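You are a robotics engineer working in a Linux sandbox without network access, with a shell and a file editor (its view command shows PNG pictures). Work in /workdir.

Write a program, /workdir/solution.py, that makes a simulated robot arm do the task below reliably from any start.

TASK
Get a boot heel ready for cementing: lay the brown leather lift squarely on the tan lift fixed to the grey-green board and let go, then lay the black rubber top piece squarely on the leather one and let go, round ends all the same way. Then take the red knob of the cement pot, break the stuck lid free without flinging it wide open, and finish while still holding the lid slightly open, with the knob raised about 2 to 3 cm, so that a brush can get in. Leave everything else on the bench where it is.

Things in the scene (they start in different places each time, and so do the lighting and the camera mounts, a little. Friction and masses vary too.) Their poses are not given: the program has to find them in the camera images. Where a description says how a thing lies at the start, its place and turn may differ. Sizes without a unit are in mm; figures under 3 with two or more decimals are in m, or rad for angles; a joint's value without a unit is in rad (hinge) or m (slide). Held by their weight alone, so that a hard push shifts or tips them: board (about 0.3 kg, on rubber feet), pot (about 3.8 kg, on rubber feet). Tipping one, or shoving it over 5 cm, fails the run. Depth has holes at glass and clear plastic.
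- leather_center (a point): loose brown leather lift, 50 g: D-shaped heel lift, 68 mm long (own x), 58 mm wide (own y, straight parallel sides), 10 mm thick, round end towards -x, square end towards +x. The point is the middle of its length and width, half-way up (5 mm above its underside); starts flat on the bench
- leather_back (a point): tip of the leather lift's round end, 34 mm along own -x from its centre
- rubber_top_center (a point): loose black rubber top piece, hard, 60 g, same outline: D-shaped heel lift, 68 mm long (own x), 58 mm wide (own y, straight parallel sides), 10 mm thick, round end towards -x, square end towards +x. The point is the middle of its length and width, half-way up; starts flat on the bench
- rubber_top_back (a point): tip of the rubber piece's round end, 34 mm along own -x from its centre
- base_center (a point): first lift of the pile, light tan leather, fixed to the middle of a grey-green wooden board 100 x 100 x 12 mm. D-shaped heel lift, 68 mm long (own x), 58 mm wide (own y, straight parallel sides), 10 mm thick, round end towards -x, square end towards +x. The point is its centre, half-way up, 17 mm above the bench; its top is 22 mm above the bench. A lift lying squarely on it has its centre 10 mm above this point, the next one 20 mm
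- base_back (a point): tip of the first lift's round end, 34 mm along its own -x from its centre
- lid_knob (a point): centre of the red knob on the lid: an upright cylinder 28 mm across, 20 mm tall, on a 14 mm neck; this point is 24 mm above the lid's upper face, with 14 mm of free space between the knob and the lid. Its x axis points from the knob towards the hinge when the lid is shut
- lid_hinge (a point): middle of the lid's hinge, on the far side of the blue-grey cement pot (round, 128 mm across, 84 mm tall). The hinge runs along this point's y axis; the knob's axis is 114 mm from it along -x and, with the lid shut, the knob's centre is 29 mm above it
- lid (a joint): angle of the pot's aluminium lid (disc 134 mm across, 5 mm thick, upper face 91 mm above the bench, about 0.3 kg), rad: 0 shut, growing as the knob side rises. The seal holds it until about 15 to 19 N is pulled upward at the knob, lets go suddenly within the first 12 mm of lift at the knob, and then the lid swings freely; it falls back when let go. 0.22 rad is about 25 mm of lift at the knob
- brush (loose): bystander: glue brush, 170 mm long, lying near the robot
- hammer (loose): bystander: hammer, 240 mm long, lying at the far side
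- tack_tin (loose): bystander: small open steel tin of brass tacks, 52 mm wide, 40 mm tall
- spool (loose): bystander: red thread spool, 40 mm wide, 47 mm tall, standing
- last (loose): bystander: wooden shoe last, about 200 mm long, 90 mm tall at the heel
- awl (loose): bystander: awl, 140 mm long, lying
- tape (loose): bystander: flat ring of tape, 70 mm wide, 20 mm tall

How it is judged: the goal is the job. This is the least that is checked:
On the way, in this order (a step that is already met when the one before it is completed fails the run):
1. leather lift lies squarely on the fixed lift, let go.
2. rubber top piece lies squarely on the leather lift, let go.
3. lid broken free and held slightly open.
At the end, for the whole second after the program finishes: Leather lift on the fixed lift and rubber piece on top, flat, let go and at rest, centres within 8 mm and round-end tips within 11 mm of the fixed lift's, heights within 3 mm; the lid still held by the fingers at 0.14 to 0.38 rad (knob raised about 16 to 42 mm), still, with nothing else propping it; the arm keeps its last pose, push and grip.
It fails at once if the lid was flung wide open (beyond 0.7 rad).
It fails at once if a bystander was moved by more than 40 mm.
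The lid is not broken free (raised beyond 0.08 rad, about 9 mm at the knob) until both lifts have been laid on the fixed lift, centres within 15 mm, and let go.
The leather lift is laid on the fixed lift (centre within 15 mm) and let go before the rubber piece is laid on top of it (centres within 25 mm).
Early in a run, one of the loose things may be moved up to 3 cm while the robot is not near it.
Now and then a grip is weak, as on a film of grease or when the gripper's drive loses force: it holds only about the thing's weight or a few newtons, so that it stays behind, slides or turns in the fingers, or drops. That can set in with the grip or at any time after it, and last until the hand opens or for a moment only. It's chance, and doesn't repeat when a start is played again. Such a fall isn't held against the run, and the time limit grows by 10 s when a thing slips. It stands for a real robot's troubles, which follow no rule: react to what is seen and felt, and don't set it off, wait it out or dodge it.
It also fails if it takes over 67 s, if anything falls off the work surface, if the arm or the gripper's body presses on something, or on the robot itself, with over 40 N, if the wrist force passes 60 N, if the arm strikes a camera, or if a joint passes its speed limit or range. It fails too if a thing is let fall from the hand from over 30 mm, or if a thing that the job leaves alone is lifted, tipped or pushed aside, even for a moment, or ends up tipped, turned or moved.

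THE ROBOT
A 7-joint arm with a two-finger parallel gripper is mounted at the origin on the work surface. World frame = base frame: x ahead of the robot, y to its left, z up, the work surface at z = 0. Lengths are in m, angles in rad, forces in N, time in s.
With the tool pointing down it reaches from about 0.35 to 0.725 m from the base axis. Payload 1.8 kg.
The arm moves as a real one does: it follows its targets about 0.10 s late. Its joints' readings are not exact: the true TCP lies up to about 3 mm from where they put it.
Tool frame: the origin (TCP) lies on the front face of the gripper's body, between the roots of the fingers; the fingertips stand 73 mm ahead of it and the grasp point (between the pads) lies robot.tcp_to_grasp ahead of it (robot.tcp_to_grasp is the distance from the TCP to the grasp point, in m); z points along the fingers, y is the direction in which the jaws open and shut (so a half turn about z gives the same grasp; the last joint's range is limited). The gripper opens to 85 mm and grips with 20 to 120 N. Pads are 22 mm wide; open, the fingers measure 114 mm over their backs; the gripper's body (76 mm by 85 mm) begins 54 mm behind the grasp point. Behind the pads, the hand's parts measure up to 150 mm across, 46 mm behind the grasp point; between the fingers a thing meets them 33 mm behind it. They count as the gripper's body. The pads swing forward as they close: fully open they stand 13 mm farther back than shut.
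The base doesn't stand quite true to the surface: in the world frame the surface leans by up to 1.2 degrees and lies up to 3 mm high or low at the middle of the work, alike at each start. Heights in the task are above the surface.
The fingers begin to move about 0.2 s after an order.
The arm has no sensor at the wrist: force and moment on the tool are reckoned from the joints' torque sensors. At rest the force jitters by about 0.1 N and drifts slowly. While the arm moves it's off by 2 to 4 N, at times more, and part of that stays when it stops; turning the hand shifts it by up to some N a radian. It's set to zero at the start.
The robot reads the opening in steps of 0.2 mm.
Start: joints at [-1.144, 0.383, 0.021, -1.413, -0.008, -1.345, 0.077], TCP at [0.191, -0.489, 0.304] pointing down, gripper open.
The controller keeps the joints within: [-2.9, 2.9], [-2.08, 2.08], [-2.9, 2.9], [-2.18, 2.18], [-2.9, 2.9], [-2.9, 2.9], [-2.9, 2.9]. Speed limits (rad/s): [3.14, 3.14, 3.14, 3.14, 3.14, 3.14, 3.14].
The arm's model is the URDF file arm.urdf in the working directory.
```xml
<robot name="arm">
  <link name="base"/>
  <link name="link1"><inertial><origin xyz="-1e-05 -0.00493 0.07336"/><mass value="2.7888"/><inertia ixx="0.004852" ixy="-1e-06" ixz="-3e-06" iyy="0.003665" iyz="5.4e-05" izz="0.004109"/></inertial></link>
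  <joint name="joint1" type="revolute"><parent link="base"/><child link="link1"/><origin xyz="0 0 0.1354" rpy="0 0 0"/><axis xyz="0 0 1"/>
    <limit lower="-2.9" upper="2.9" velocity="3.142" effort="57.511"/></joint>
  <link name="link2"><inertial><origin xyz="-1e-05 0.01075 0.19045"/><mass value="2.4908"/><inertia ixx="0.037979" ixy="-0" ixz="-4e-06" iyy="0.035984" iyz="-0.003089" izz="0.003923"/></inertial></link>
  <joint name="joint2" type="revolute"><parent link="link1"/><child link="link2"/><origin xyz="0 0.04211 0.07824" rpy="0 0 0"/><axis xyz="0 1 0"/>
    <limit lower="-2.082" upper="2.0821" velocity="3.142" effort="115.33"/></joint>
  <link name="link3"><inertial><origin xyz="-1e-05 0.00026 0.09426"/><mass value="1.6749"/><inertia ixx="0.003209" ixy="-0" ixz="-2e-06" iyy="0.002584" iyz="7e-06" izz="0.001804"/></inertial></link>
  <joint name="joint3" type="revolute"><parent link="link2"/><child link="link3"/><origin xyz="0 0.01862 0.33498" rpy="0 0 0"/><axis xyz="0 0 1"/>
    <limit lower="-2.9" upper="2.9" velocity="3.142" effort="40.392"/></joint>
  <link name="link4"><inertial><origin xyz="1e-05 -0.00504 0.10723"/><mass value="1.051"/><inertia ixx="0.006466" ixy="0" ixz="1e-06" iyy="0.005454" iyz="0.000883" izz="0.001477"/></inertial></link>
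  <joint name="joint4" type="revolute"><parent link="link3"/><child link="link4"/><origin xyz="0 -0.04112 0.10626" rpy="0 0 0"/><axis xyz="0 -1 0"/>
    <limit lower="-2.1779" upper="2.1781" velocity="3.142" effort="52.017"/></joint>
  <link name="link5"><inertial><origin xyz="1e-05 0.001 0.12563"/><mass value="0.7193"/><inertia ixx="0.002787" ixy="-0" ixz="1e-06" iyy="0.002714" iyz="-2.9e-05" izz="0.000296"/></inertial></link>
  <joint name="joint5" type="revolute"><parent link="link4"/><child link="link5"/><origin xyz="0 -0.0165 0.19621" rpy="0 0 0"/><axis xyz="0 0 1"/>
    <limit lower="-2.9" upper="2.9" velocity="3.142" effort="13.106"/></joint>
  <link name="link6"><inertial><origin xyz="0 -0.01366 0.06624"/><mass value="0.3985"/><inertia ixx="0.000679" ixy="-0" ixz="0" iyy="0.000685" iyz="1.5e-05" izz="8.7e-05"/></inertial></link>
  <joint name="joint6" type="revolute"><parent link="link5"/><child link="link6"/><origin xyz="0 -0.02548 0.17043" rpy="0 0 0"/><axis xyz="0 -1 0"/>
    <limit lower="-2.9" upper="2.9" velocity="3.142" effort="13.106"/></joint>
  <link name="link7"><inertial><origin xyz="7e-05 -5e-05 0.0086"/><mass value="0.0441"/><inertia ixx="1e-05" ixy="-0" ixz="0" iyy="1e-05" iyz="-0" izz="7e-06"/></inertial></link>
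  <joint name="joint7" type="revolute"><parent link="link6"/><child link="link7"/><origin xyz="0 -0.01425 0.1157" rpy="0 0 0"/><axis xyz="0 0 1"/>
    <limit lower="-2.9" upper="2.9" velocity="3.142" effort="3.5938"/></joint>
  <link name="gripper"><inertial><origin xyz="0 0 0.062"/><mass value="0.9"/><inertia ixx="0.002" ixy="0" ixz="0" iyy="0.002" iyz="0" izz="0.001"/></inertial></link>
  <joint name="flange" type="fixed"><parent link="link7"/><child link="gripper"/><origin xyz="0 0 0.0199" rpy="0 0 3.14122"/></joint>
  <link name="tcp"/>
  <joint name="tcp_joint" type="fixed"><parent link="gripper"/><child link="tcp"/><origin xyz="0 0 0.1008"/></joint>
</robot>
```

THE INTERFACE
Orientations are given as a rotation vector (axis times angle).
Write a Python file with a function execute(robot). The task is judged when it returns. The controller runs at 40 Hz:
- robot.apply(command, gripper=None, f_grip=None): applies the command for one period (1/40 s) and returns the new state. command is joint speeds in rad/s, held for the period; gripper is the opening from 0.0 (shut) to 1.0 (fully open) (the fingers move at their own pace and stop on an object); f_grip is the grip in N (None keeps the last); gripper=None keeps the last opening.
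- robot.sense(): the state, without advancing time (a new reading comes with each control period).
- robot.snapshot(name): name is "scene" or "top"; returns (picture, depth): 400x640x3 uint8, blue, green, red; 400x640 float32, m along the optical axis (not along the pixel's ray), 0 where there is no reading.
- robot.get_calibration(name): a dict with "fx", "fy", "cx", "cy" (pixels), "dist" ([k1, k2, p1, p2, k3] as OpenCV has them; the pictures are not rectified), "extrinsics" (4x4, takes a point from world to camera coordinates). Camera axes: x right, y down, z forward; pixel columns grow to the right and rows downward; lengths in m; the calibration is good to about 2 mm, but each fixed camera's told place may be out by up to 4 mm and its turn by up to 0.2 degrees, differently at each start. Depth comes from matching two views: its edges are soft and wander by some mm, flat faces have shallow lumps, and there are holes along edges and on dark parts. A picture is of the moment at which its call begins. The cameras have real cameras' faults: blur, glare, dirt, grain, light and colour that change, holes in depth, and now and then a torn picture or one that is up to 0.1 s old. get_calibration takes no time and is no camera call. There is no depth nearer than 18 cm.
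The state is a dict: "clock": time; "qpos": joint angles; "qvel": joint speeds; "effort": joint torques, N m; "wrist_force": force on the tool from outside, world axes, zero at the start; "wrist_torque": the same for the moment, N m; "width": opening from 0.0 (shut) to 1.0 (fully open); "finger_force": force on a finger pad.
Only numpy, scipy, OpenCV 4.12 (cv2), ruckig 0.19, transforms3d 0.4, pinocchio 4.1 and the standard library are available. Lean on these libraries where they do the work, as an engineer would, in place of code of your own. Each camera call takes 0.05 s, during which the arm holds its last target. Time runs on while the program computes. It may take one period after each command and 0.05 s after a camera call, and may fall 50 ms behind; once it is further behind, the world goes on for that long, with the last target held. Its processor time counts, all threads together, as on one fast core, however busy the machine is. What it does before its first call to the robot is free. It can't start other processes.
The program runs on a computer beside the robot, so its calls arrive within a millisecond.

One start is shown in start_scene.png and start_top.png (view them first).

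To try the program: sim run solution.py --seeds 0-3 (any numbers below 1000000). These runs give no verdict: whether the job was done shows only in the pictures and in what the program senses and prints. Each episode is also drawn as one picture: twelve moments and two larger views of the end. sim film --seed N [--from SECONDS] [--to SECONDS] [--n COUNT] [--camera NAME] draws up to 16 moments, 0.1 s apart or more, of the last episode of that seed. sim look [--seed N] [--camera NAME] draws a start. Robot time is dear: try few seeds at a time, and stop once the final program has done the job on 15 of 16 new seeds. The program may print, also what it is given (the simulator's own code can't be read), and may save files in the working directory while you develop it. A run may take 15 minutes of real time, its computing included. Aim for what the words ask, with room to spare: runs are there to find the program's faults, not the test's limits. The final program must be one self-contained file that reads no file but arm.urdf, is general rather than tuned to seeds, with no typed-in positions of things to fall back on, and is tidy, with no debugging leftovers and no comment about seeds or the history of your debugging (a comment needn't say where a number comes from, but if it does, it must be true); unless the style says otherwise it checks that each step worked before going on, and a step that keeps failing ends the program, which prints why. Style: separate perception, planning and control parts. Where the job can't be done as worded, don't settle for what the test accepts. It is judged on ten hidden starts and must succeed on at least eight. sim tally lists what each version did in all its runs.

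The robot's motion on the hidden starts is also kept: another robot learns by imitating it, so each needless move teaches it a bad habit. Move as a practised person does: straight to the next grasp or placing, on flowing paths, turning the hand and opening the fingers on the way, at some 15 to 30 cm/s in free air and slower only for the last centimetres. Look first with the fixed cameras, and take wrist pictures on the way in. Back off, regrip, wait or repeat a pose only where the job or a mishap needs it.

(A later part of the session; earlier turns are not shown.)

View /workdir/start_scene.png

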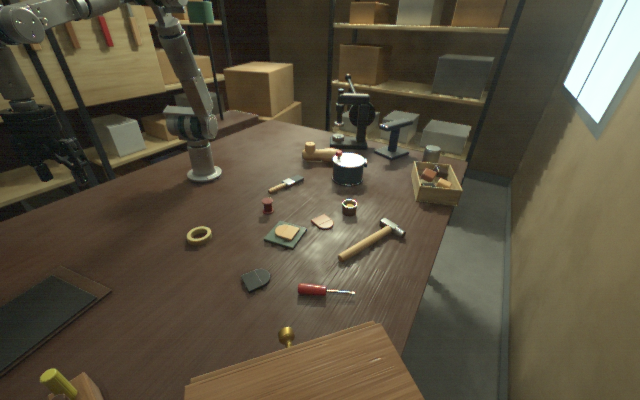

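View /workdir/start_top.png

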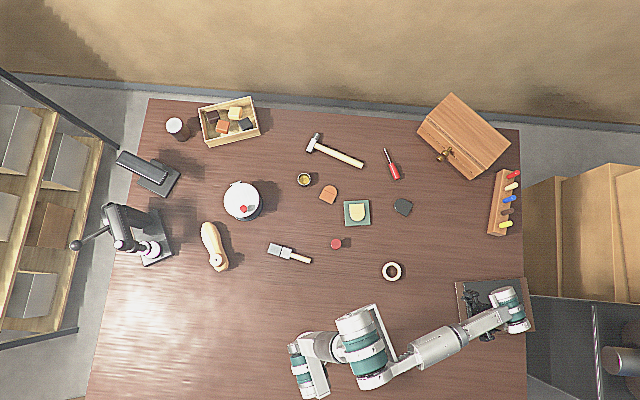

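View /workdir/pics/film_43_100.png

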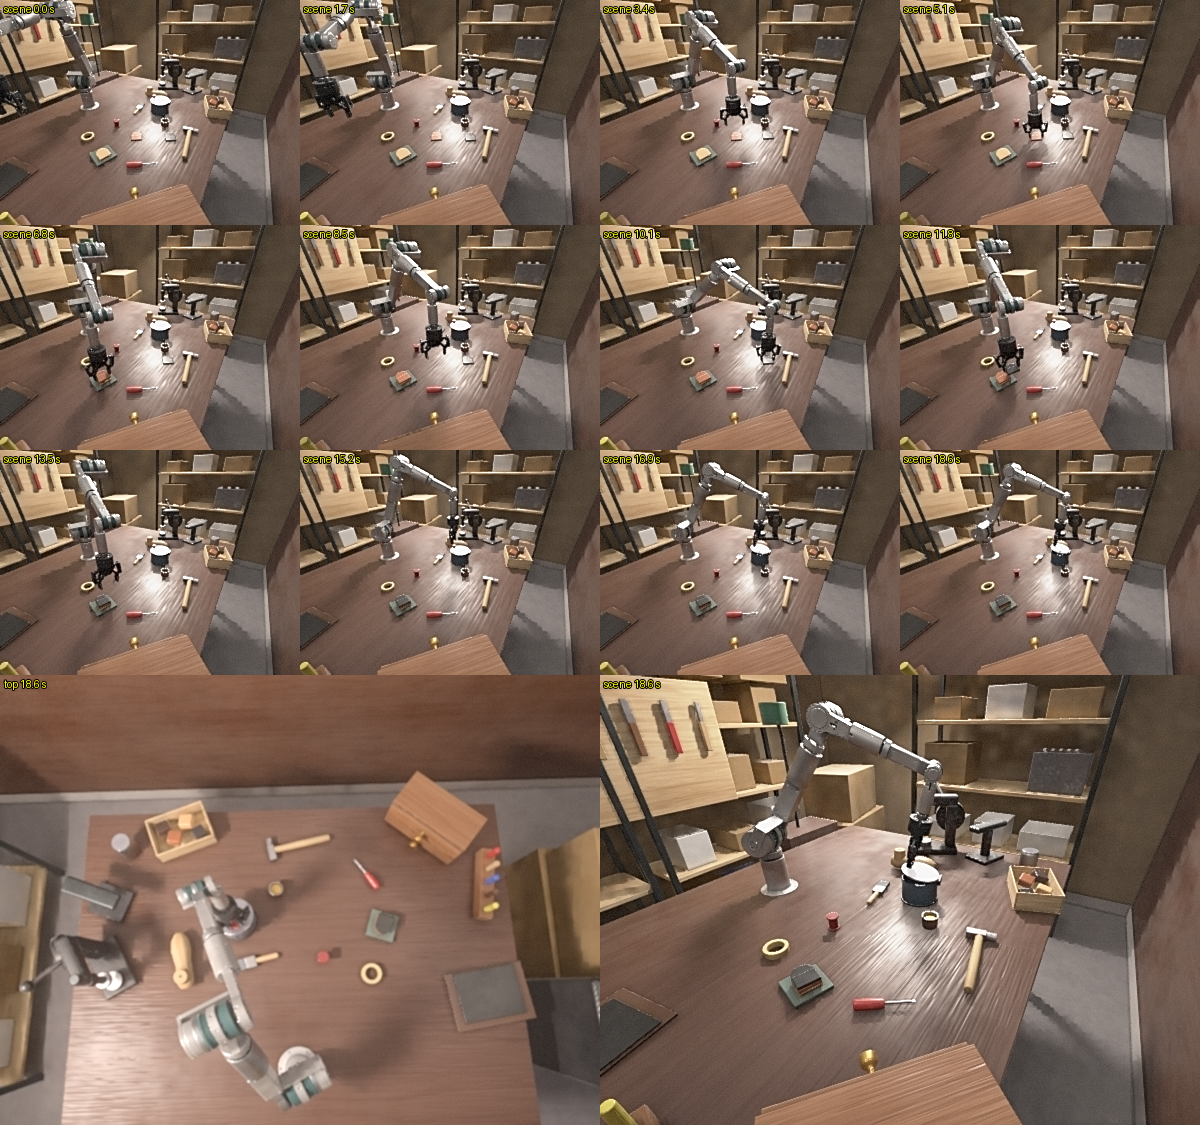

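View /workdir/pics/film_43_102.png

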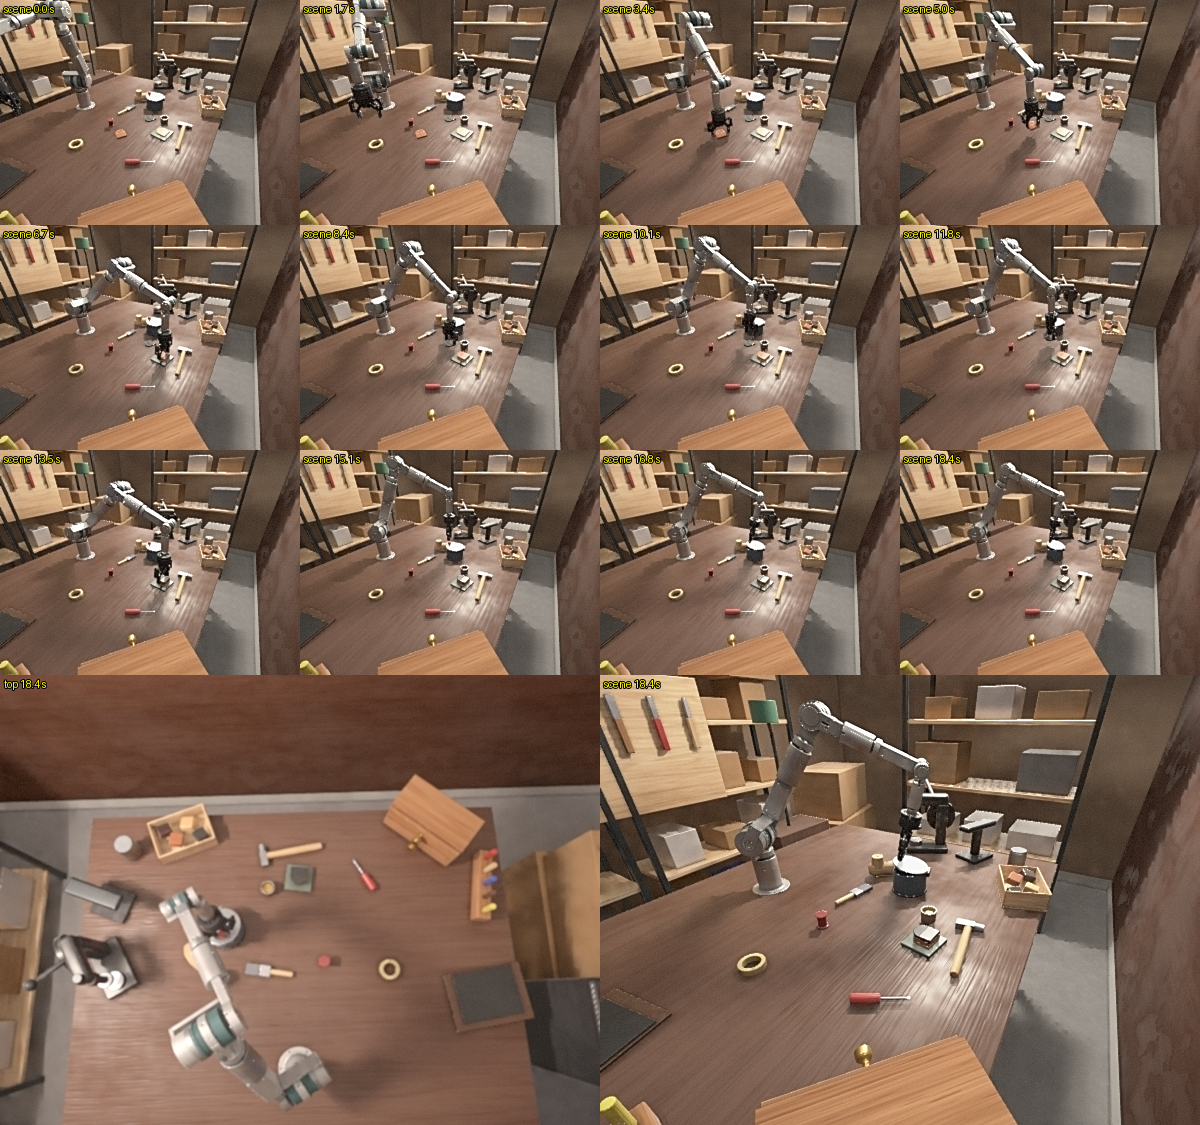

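```bash
cd /workdir && sim run solution.py --seeds 104-109 | grep -v "printed:" | sed 's/ (forces smoothed over 0.04 s; joint_speed as a share of its limit)//'
```

```text
seed 104: ran (15.5 s, 0.65 s of it while the program computed)
  peaks: {'wrist_N': 19.5, 'joint_speed': 0.26}
      8.4 s  leather lift laid: centre 1.7 mm and tip 1.6 mm off
     12.8 s  rubber top piece laid: centre 1.8 mm and tip 1.6 mm off
     14.2 s  lid held ajar at 0.23 rad
seed 105: ran (17.65 s, 0.65 s of it while the program computed)
  peaks: {'wrist_N': 16.57, 'joint_speed': 0.64}
      9.6 s  leather lift laid: centre 2.5 mm and tip 2.9 mm off
     15.0 s  rubber top piece laid: centre 0.6 mm and tip 0.7 mm off
     16.4 s  lid held ajar at 0.21 rad
seed 106: ran (18.32 s, 0.59 s of it while the program computed)
  peaks: {'wrist_N': 18.02, 'joint_speed': 0.62}
      9.1 s  rubber top piece: has shifted
     10.5 s  leather lift laid: centre 1.1 mm and tip 1.0 mm off
     15.7 s  rubber top piece laid: centre 4.2 mm and tip 4.2 mm off
     17.0 s  lid held ajar at 0.21 rad
seed 107: ran (18.61 s, 0.46 s of it while the program computed)
  peaks: {'wrist_N': 19.12, 'joint_speed': 0.8}
     10.1 s  leather lift laid: centre 1.4 mm and tip 1.5 mm off
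     15.9 s  rubber top piece laid: centre 2.8 mm and tip 2.9 mm off
     17.3 s  lid held ajar at 0.23 rad
seed 108: ran (16.27 s, 0.54 s of it while the program computed)
  peaks: {'wrist_N': 16.77, 'joint_speed': 0.45}
      8.2 s  leather lift laid: centre 1.8 mm and tip 2.5 mm off
     13.6 s  rubber top piece laid: centre 2.8 mm and tip 3.2 mm off
     15.0 s  lid held ajar at 0.22 rad
seed 109: ran (18.92 s, 0.7 s of it while the program computed)
  peaks: {'wrist_N': 16.23, 'joint_speed': 0.5}
      9.4 s  leather lift laid: centre 4.0 mm and tip 4.2 mm off
     15.3 s  rubber top piece laid: centre 1.2 mm and tip 1.2 mm off
     16.9 s  lid: only at 0.17 rad, raising it further
     17.6 s  lid held ajar at 0.23 rad
seed 104 drawn, picture: /workdir/pics/film_49_104.png
seed 105 drawn, picture: /workdir/pics/film_49_105.png
seed 106 drawn, picture: /workdir/pics/film_49_106.png
seed 107 drawn, picture: /workdir/pics/film_49_107.png
seed 108 drawn, picture: /workdir/pics/film_49_108.png
seed 109 drawn, picture: /workdir/pics/film_49_109.png
6 run
```

```bash
cd /workdir && sim run solution.py --seeds 110-115 | grep -v "printed:" | sed 's/ (forces smoothed over 0.04 s; joint_speed as a share of its limit)//'
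cat > dev/ends.py <<'E'
import cv2,glob,sys,numpy as np,os
T=[]
for s in range(int(sys.argv[1]),int(sys.argv[2])+1):
    im=cv2.imread(sorted(glob.glob(f'pics/film_*_{s}.png'),key=os.path.getmtime)[-1])
    a=cv2.resize(im[840:1020,770:1000],None,fx=2.1,fy=2.1,interpolation=cv2.INTER_CUBIC);b=cv2.resize(im[840:1020,200:430],None,fx=2.1,fy=2.1,interpolation=cv2.INTER_CUBIC)
    cv2.putText(a,str(s),(4,20),0,.7,(0,255,255),2);T.append(np.hstack([a,b]))
cv2.imwrite(sys.argv[3],np.vstack([np.hstack(T[i:i+2]) for i in range(0,len(T),2)]))
E
python3 dev/ends.py 100 107 dev/a.png; python3 dev/ends.py 108 115 dev/b.png
```

View /workdir/dev/a.png

View /workdir/dev/b.png

```text
seed 110: ran (18.21 s, 0.73 s of it while the program computed)
  peaks: {'wrist_N': 20.41, 'joint_speed': 0.8}
      9.3 s  leather lift laid: centre 1.7 mm and tip 1.7 mm off
     15.5 s  rubber top piece laid: centre 0.4 mm and tip 0.4 mm off
     16.9 s  lid held ajar at 0.20 rad
seed 111: ran (17.53 s, 0.61 s of it while the program computed)
  peaks: {'wrist_N': 19.2, 'joint_speed': 0.41}
      9.3 s  leather lift laid: centre 0.8 mm and tip 1.0 mm off
     14.8 s  rubber top piece laid: centre 1.8 mm and tip 1.8 mm off
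     16.2 s  lid held ajar at 0.23 rad
seed 112: ran (15.33 s, 0.53 s of it while the program computed)
  peaks: {'wrist_N': 18.22, 'joint_speed': 0.8}
      8.6 s  leather lift laid: centre 2.5 mm and tip 2.5 mm off
     12.7 s  rubber top piece laid: centre 1.1 mm and tip 1.0 mm off
     14.0 s  lid held ajar at 0.22 rad
seed 113: ran (17.02 s, 0.59 s of it while the program computed)
  peaks: {'wrist_N': 16.17, 'joint_speed': 0.51}
      8.0 s  leather lift laid: centre 1.9 mm and tip 1.8 mm off
     14.3 s  rubber top piece laid: centre 1.2 mm and tip 0.7 mm off
     15.7 s  lid held ajar at 0.23 rad
seed 114: ran (17.42 s, 0.69 s of it while the program computed)
  peaks: {'wrist_N': 12.72, 'joint_speed': 0.32}
      9.3 s  leather lift laid: centre 0.7 mm and tip 0.9 mm off
     14.7 s  rubber top piece laid: centre 2.2 mm and tip 2.3 mm off
     16.1 s  lid held ajar at 0.21 rad
seed 115: ran (24.24 s, 0.99 s of it while the program computed)
  peaks: {'wrist_N': 15.78, 'joint_speed': 0.38}
      9.7 s  leather lift laid: centre 0.4 mm and tip 0.5 mm off
     14.8 s  rubber top piece laid: centre 5.6 mm and tip 5.6 mm off
     15.3 s  rubber top piece: it lies askew
     21.6 s  rubber top piece laid: centre 0.7 mm and tip 0.6 mm off
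     22.9 s  lid held ajar at 0.19 rad
seed 110 drawn, picture: /workdir/pics/film_55_110.png
seed 111 drawn, picture: /workdir/pics/film_55_111.png
seed 112 drawn, picture: /workdir/pics/film_55_112.png
seed 113 drawn, picture: /workdir/pics/film_55_113.png
seed 114 drawn, picture: /workdir/pics/film_55_114.png
seed 115 drawn, picture: /workdir/pics/film_55_115.png
6 run
```

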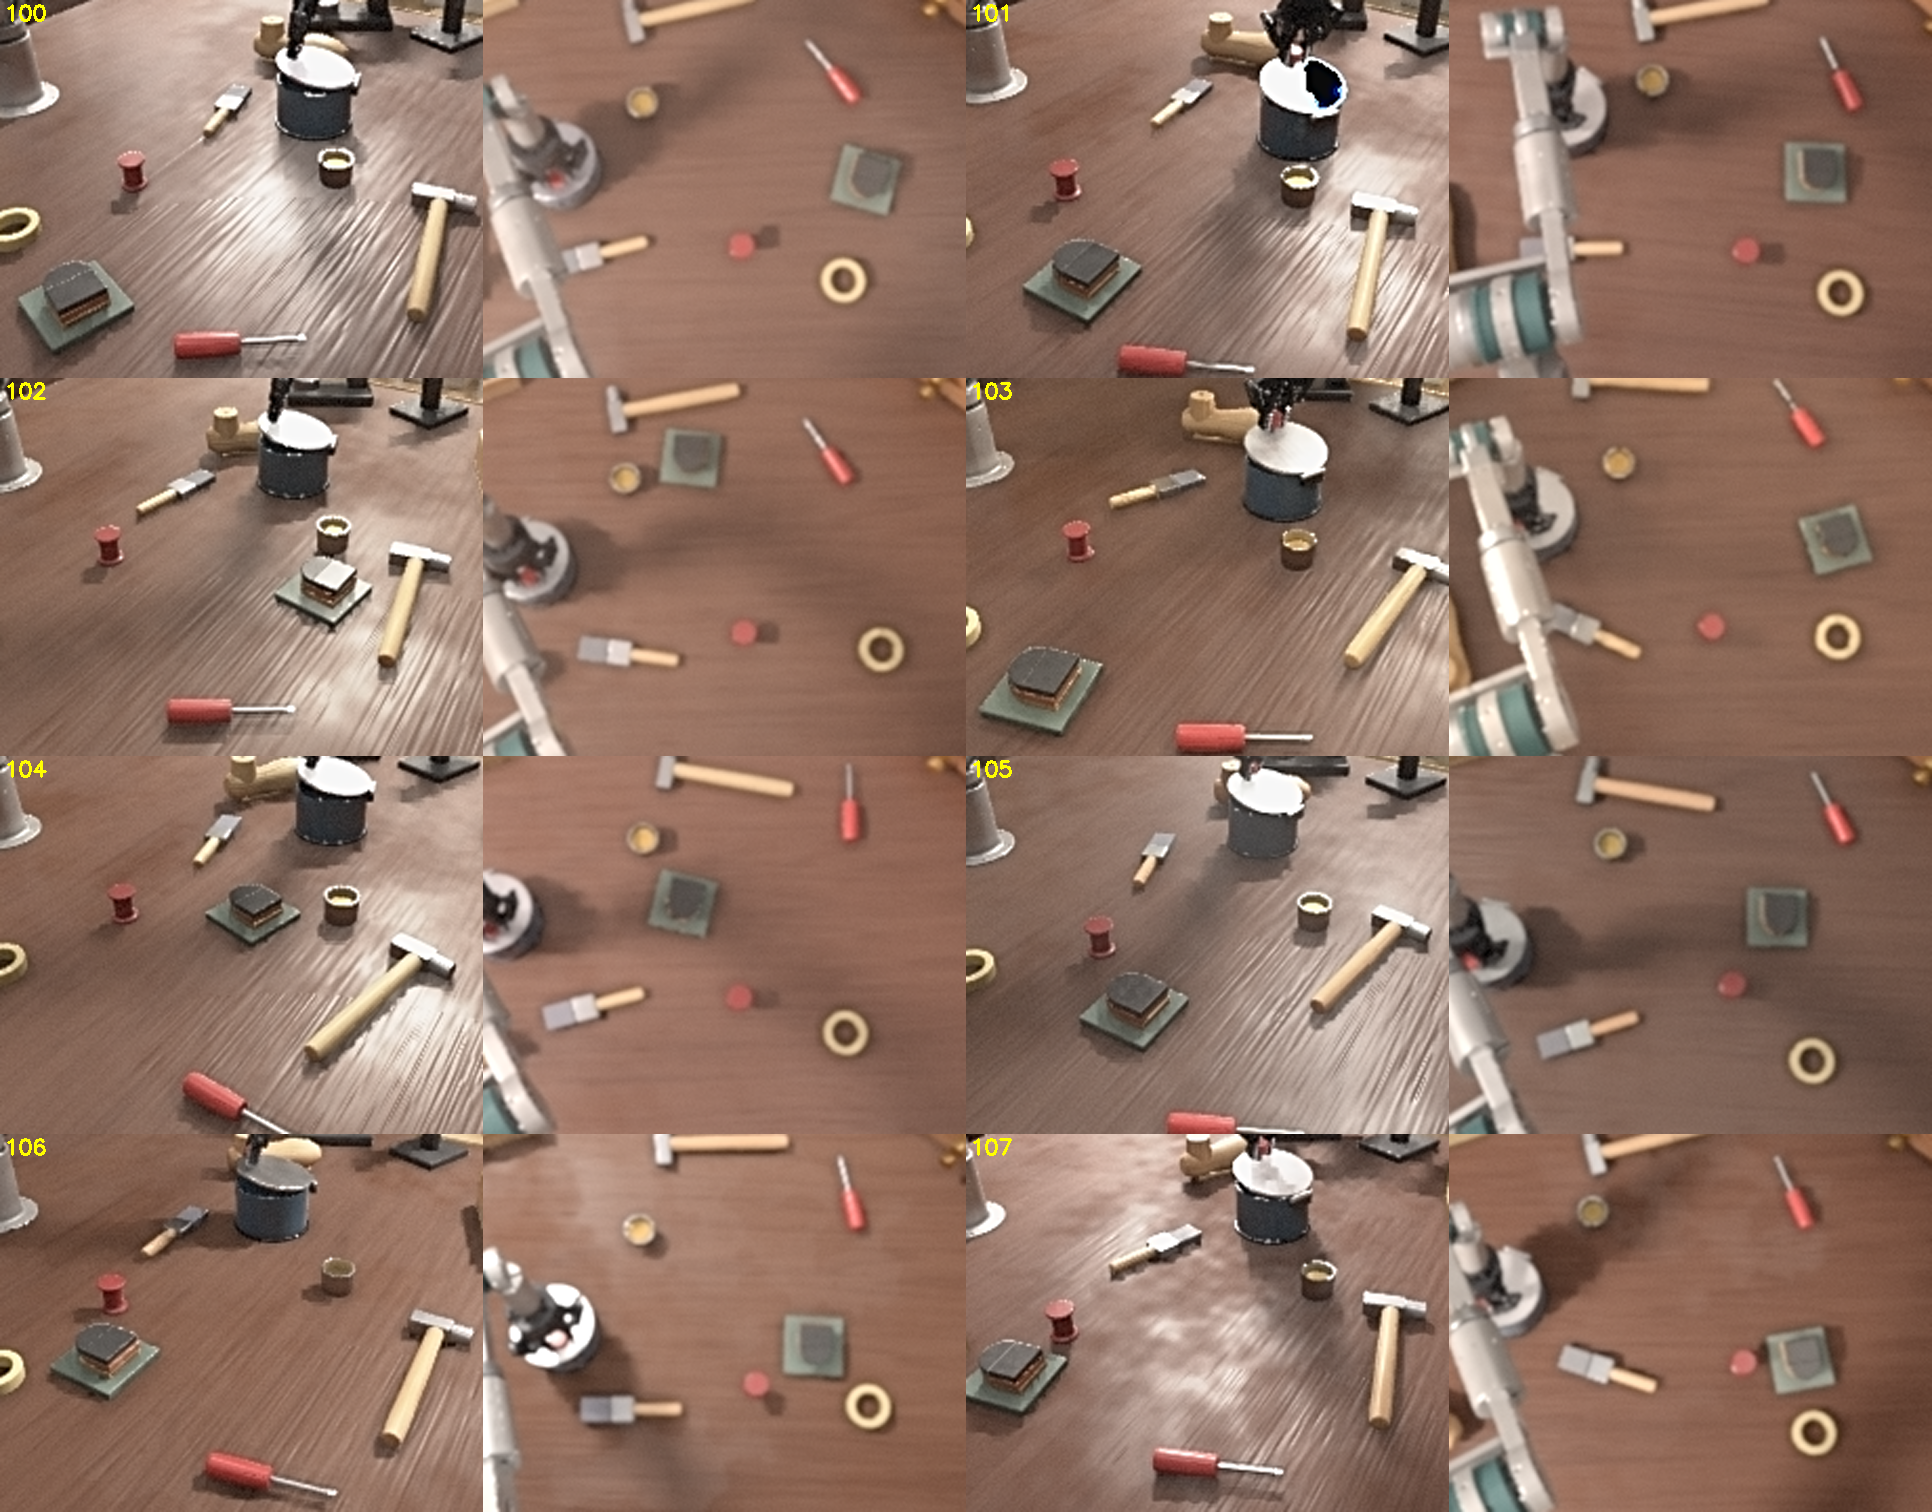

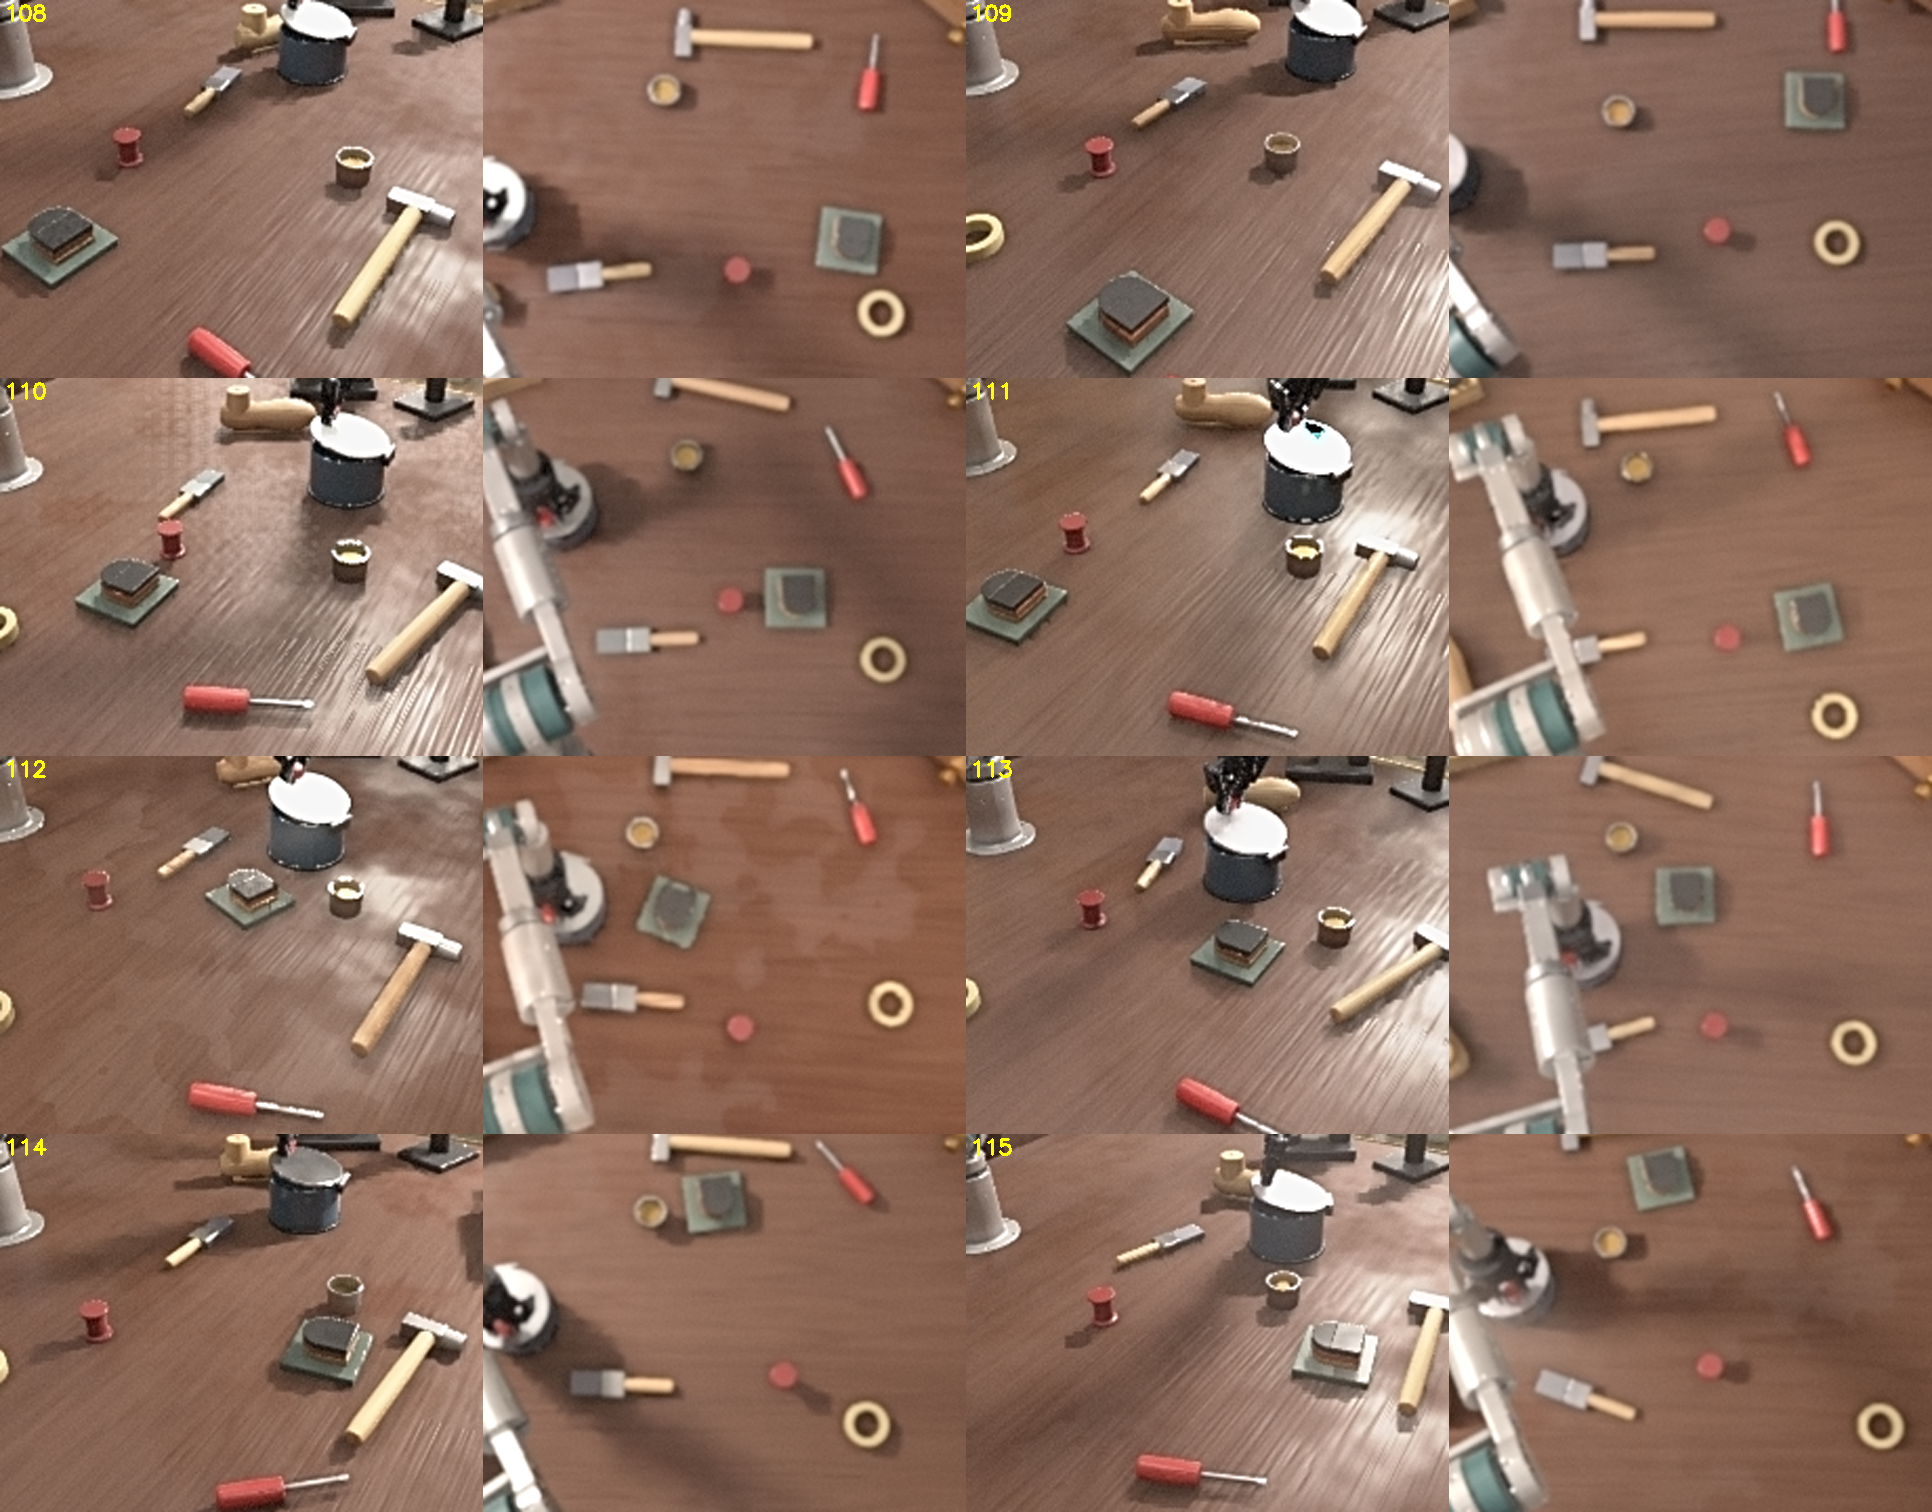

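```bash
cd /workdir && for s in $(seq 100 115); do sim film --seed $s --n 2 --camera top; done > dev/films.txt; cat dev/films.txt | head -3; python3 - <<'E'
import cv2,numpy as np,re
T=[]
for f in re.findall(r'/workdir/\S+png',open('/workdir/dev/films.txt').read()):
    im=cv2.imread(f);print(im.shape,end=' ')
E
```

```bash
cd /workdir && sim tally | tail -30; md5sum solution.py
```

```text
picture: /workdir/pics/part_8_100.png
picture: /workdir/pics/part_9_101.png
picture: /workdir/pics/part_10_102.png
(450, 1200, 3) (450, 1200, 3) (450, 1200, 3) (450, 1200, 3) (450, 1200, 3) (450, 1200, 3) (450, 1200, 3) (450, 1200, 3) (450, 1200, 3) (450, 1200, 3) (450, 1200, 3) (450, 1200, 3) (450, 1200, 3) (450, 1200, 3) (450, 1200, 3) (450, 1200, 3)
```

```text
versions 1-3: 16 runs
version 4, dev/run.py: 4 runs, on seeds 0-3; peak wrist force 43 N, highest fall 41 mm, largest shift of a thing to be left alone 0 mm
version 5, dev/watch.py: 4 runs, on seeds 0-3; peak wrist force 1 N, highest fall 0 mm, largest shift of a thing to be left alone 0 mm
version 6, dev/run.py: 4 runs, on seeds 0-3; peak wrist force 17 N, highest fall 0 mm, largest shift of a thing to be left alone 0 mm
version 7, dev/run.py: 4 runs, on seeds 4-7; peak wrist force 18 N, highest fall 0 mm, largest shift of a thing to be left alone 0 mm
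version 8, dev/run.py: 1 runs, on seeds 8; peak wrist force 17 N, highest fall 38 mm, largest shift of a thing to be left alone 0 mm
version 9, dev/run.py: 1 runs, on seeds 9; peak wrist force 20 N, highest fall 15 mm, largest shift of a thing to be left alone 0 mm
version 10, dev/run.py: 1 runs, on seeds 10; peak wrist force 14 N, highest fall 14 mm, largest shift of a thing to be left alone 0 mm
version 11, dev/run.py: 1 runs, on seeds 9; peak wrist force 16 N, highest fall 25 mm, largest shift of a thing to be left alone 0 mm
version 12, dev/run.py: 1 runs, on seeds 11; peak wrist force 22 N, highest fall 19 mm, largest shift of a thing to be left alone 0 mm
version 13, dev/run.py: 1 runs, on seeds 11; peak wrist force 19 N, highest fall 24 mm, largest shift of a thing to be left alone 0 mm
version 14, dev/run.py: 1 runs, on seeds 12; peak wrist force 14 N, highest fall 0 mm, largest shift of a thing to be left alone 0 mm
version 15, solution.py as it stands: 16 runs, on seeds 100-115; peak wrist force 20 N, highest fall 0 mm, largest shift of a thing to be left alone 0 mm
ecf190af422729b3a49b0c8ad539233b  solution.py
```

```bash
cd /workdir && sed -n 1,80p solution.py; grep -n '#' solution.py | sed -n '12,60p' | cut -c1-150; grep -niE 'seed|debug|todo|open\(' solution.py | grep -v 'arm.open\|def open'
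```

```text
"""Stack two heel lifts on the fixed one, then hold the cement pot's lid ajar.

Parts: perception (pictures -> poses), planning (poses -> grasps and strokes),
control (strokes -> joint speeds) and the job, which runs the steps and checks each one.

Units are m, rad, N and s. Poses are in the bench frame, whose z = 0 is the bench top.
A thing's pose is (x, y, yaw). The hand's pose is (x, y, z, yaw, pitch, roll, swivel): the
point where the shut fingertips meet, the hand's turn (the jaws close across the yaw direction)
and the angle of the third joint, which swings the elbow aside.
"""
import contextlib
import copy
import math
from dataclasses import dataclass

import cv2
import numpy as np
import pinocchio as pin
import ruckig
from scipy.ndimage import gaussian_filter1d
from scipy.optimize import linprog
from scipy.spatial.transform import Rotation

# The things
LIFT_LENGTH, LIFT_WIDTH, LIFT_THICK = 0.068, 0.058, 0.010
LIFT_CENTROID = 0.0028              # from the centre towards the square end
STEADY_OFFSET = 0.027               # a lift this near the stack's middle lies flat on it
BOARD_SIDE, BOARD_THICK = 0.100, 0.012
BASE_TOP = BOARD_THICK + LIFT_THICK
LEVEL = (0.0, 0.0)                  # as a slope: dz/dx, dz/dy
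POT_RADIUS, LID_RADIUS, LID_THICK, LID_TOP = 0.064, 0.067, 0.005, 0.091
KNOB_RADIUS, KNOB_TALL, KNOB_HEIGHT = 0.014, 0.020, 0.115
KNOB_TO_HINGE, LID_TO_HINGE, HINGE_HEIGHT = 0.114, 0.070, 0.086

# The robot
PERIOD = 1 / 40
ARM_LAG = 0.10
START_JOINTS = np.array([-1.144, 0.383, 0.021, -1.413, -0.008, -1.345, 0.077])
TCP_TO_TIP = 0.073
FULL_OPENING, PAD_WIDTH, FINGER_THICK = 0.085, 0.022, 0.0145
LINKAGE_HEIGHT, LINKAGE_REACH = 0.036, 0.035    # above the fingertips, beyond the pad's face
REACH = (0.33, 0.76)
# Round parts of the wrist whose outlines the top camera sees: the joint whose axis they surround,
# their extent along it, their radius, and the colour (blue, green, red) that sets them off from wood.
PALE, TEAL = (0.8, 0.7, -0.7), (0.5, 0.5, -1.0)
WRIST_DRUMS = [(6, 0.056, 0.071, 0.028, PALE), (6, 0.035, 0.048, 0.026, TEAL),
               (6, 0.006, 0.016, 0.0274, TEAL), (6, -0.020, -0.010, 0.0278, PALE)]
FOREARM_TUBE = [(5, start, start + 0.018, 0.029, PALE) for start in (-0.072, -0.054, -0.036, -0.018)]
WRIST_BIAS = (0.0027, 0.0012)       # outward and to the left of the seen wrist; measured from where lifts landed

# The job
FREE_SPEED, RISE_SPEED, CLOSE_SPEED, TOUCH_SPEED, TURN_SPEED = 0.27, 0.16, 0.10, 0.025, 2.0
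LOOK_HEIGHT = 0.085                 # from here up, the hand does not hide what lies below it
TIP_GAP = 0.002                     # fingertips above a gripped lift's underside
LIFT_GRIP, KNOB_GRIP = 40.0, 80.0
KNOB_OPENING = 0.056
SQUEEZE = 0.014                     # the fingers are ordered this much narrower than the thing
LID_AJAR, LID_LEAST = 0.23, 0.185   # the knob raised 25 and 20 mm
CENTRE_TOLERANCE, TIP_TOLERANCE = 0.0055, 0.008
TRIES = 5


class JobError(Exception):
    """A step cannot be done; the message says why."""


class Mishap(Exception):
    """A try at a step went wrong, and the step can be tried again."""


class NotFound(JobError):
    """The cameras do not make a thing out."""


def wrap(angle):
    return (angle + np.pi) % (2 * np.pi) - np.pi


def heading(yaw):
    return np.array([math.cos(yaw), math.sin(yaw)])
54:TIP_GAP = 0.002                     # fingertips above a gripped lift's underside
57:SQUEEZE = 0.014                     # the fingers are ordered this much narrower than the thing
58:LID_AJAR, LID_LEAST = 0.23, 0.185   # the knob raised 25 and 20 mm
104:# ======================================================================== perception
162:    joints: dict                # joint number: (origin, axis)
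249:    information: np.ndarray     # inverse covariance of x, y and yaw
250:    match: float                # how much better the picture is explained with the thing than without
251:    colour: np.ndarray          # of its top face
265:        self.drift = self.rays[:2] / self.rays[2]       # of a ray, per unit of height
352:        bias = 0.0004 + 0.0008 * self.lean      # an oblique view turns errors of height into errors of place
389:        # Near an edge, a small shift decides whether it tips: the pictures tell which it did.
513:    seen: dict                  # camera name: Fit, while it lies flat on the bench
514:    colours: dict               # camera name: colour at the start
515:    bottom: float = 0.0         # height of its underside, at the centre
532:    SURE, LEAST = 1.8, 0.7      # match per camera
754:        # Lying between the jaws, it was let go at a known yaw.
761:# ========================================================================== planning
810:    width: float        # of the lift between the jaws
812:    lay_yaw: float      # of the hand when the lift is laid
819:    WRIST_PER_SWIVEL = 0.55     # turn of the last joint that a swivel of the elbow takes over
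820:    # Ways to hold a lift: the hand's turn against it, the width held, the hand's offset, the opening and a handicap.
833:        # The radii are those of the fingers and of the linkage, with room for a thing that has been shifted.
913:# =========================================================================== control
917:    SOLVED = [0, 1, 3, 4, 5, 6]     # the third joint is given by the pose
925:        # Speeds add to the controller's target, from which friction keeps the readings a little apart.
1054:# =============================================================================== job
1072:        self.stack_correction = None    # of the arm's readings, as seen with the hand at the stack
1140:    # ---- the lifts
1259:        offset, resting = heading(start[3]) @ lever[:2], level + lever[2]   # the jaws have centred it crosswise
1262:        yaw = grasp.lay_yaw + wrap(4 * (base[2] - grasp.lay_yaw)) / 4       # the board may have turned since
1293:    # ---- the lid
1349:        tilt = abs(arm.pose[4])     # the lid can lag the hand, but not lead it
```

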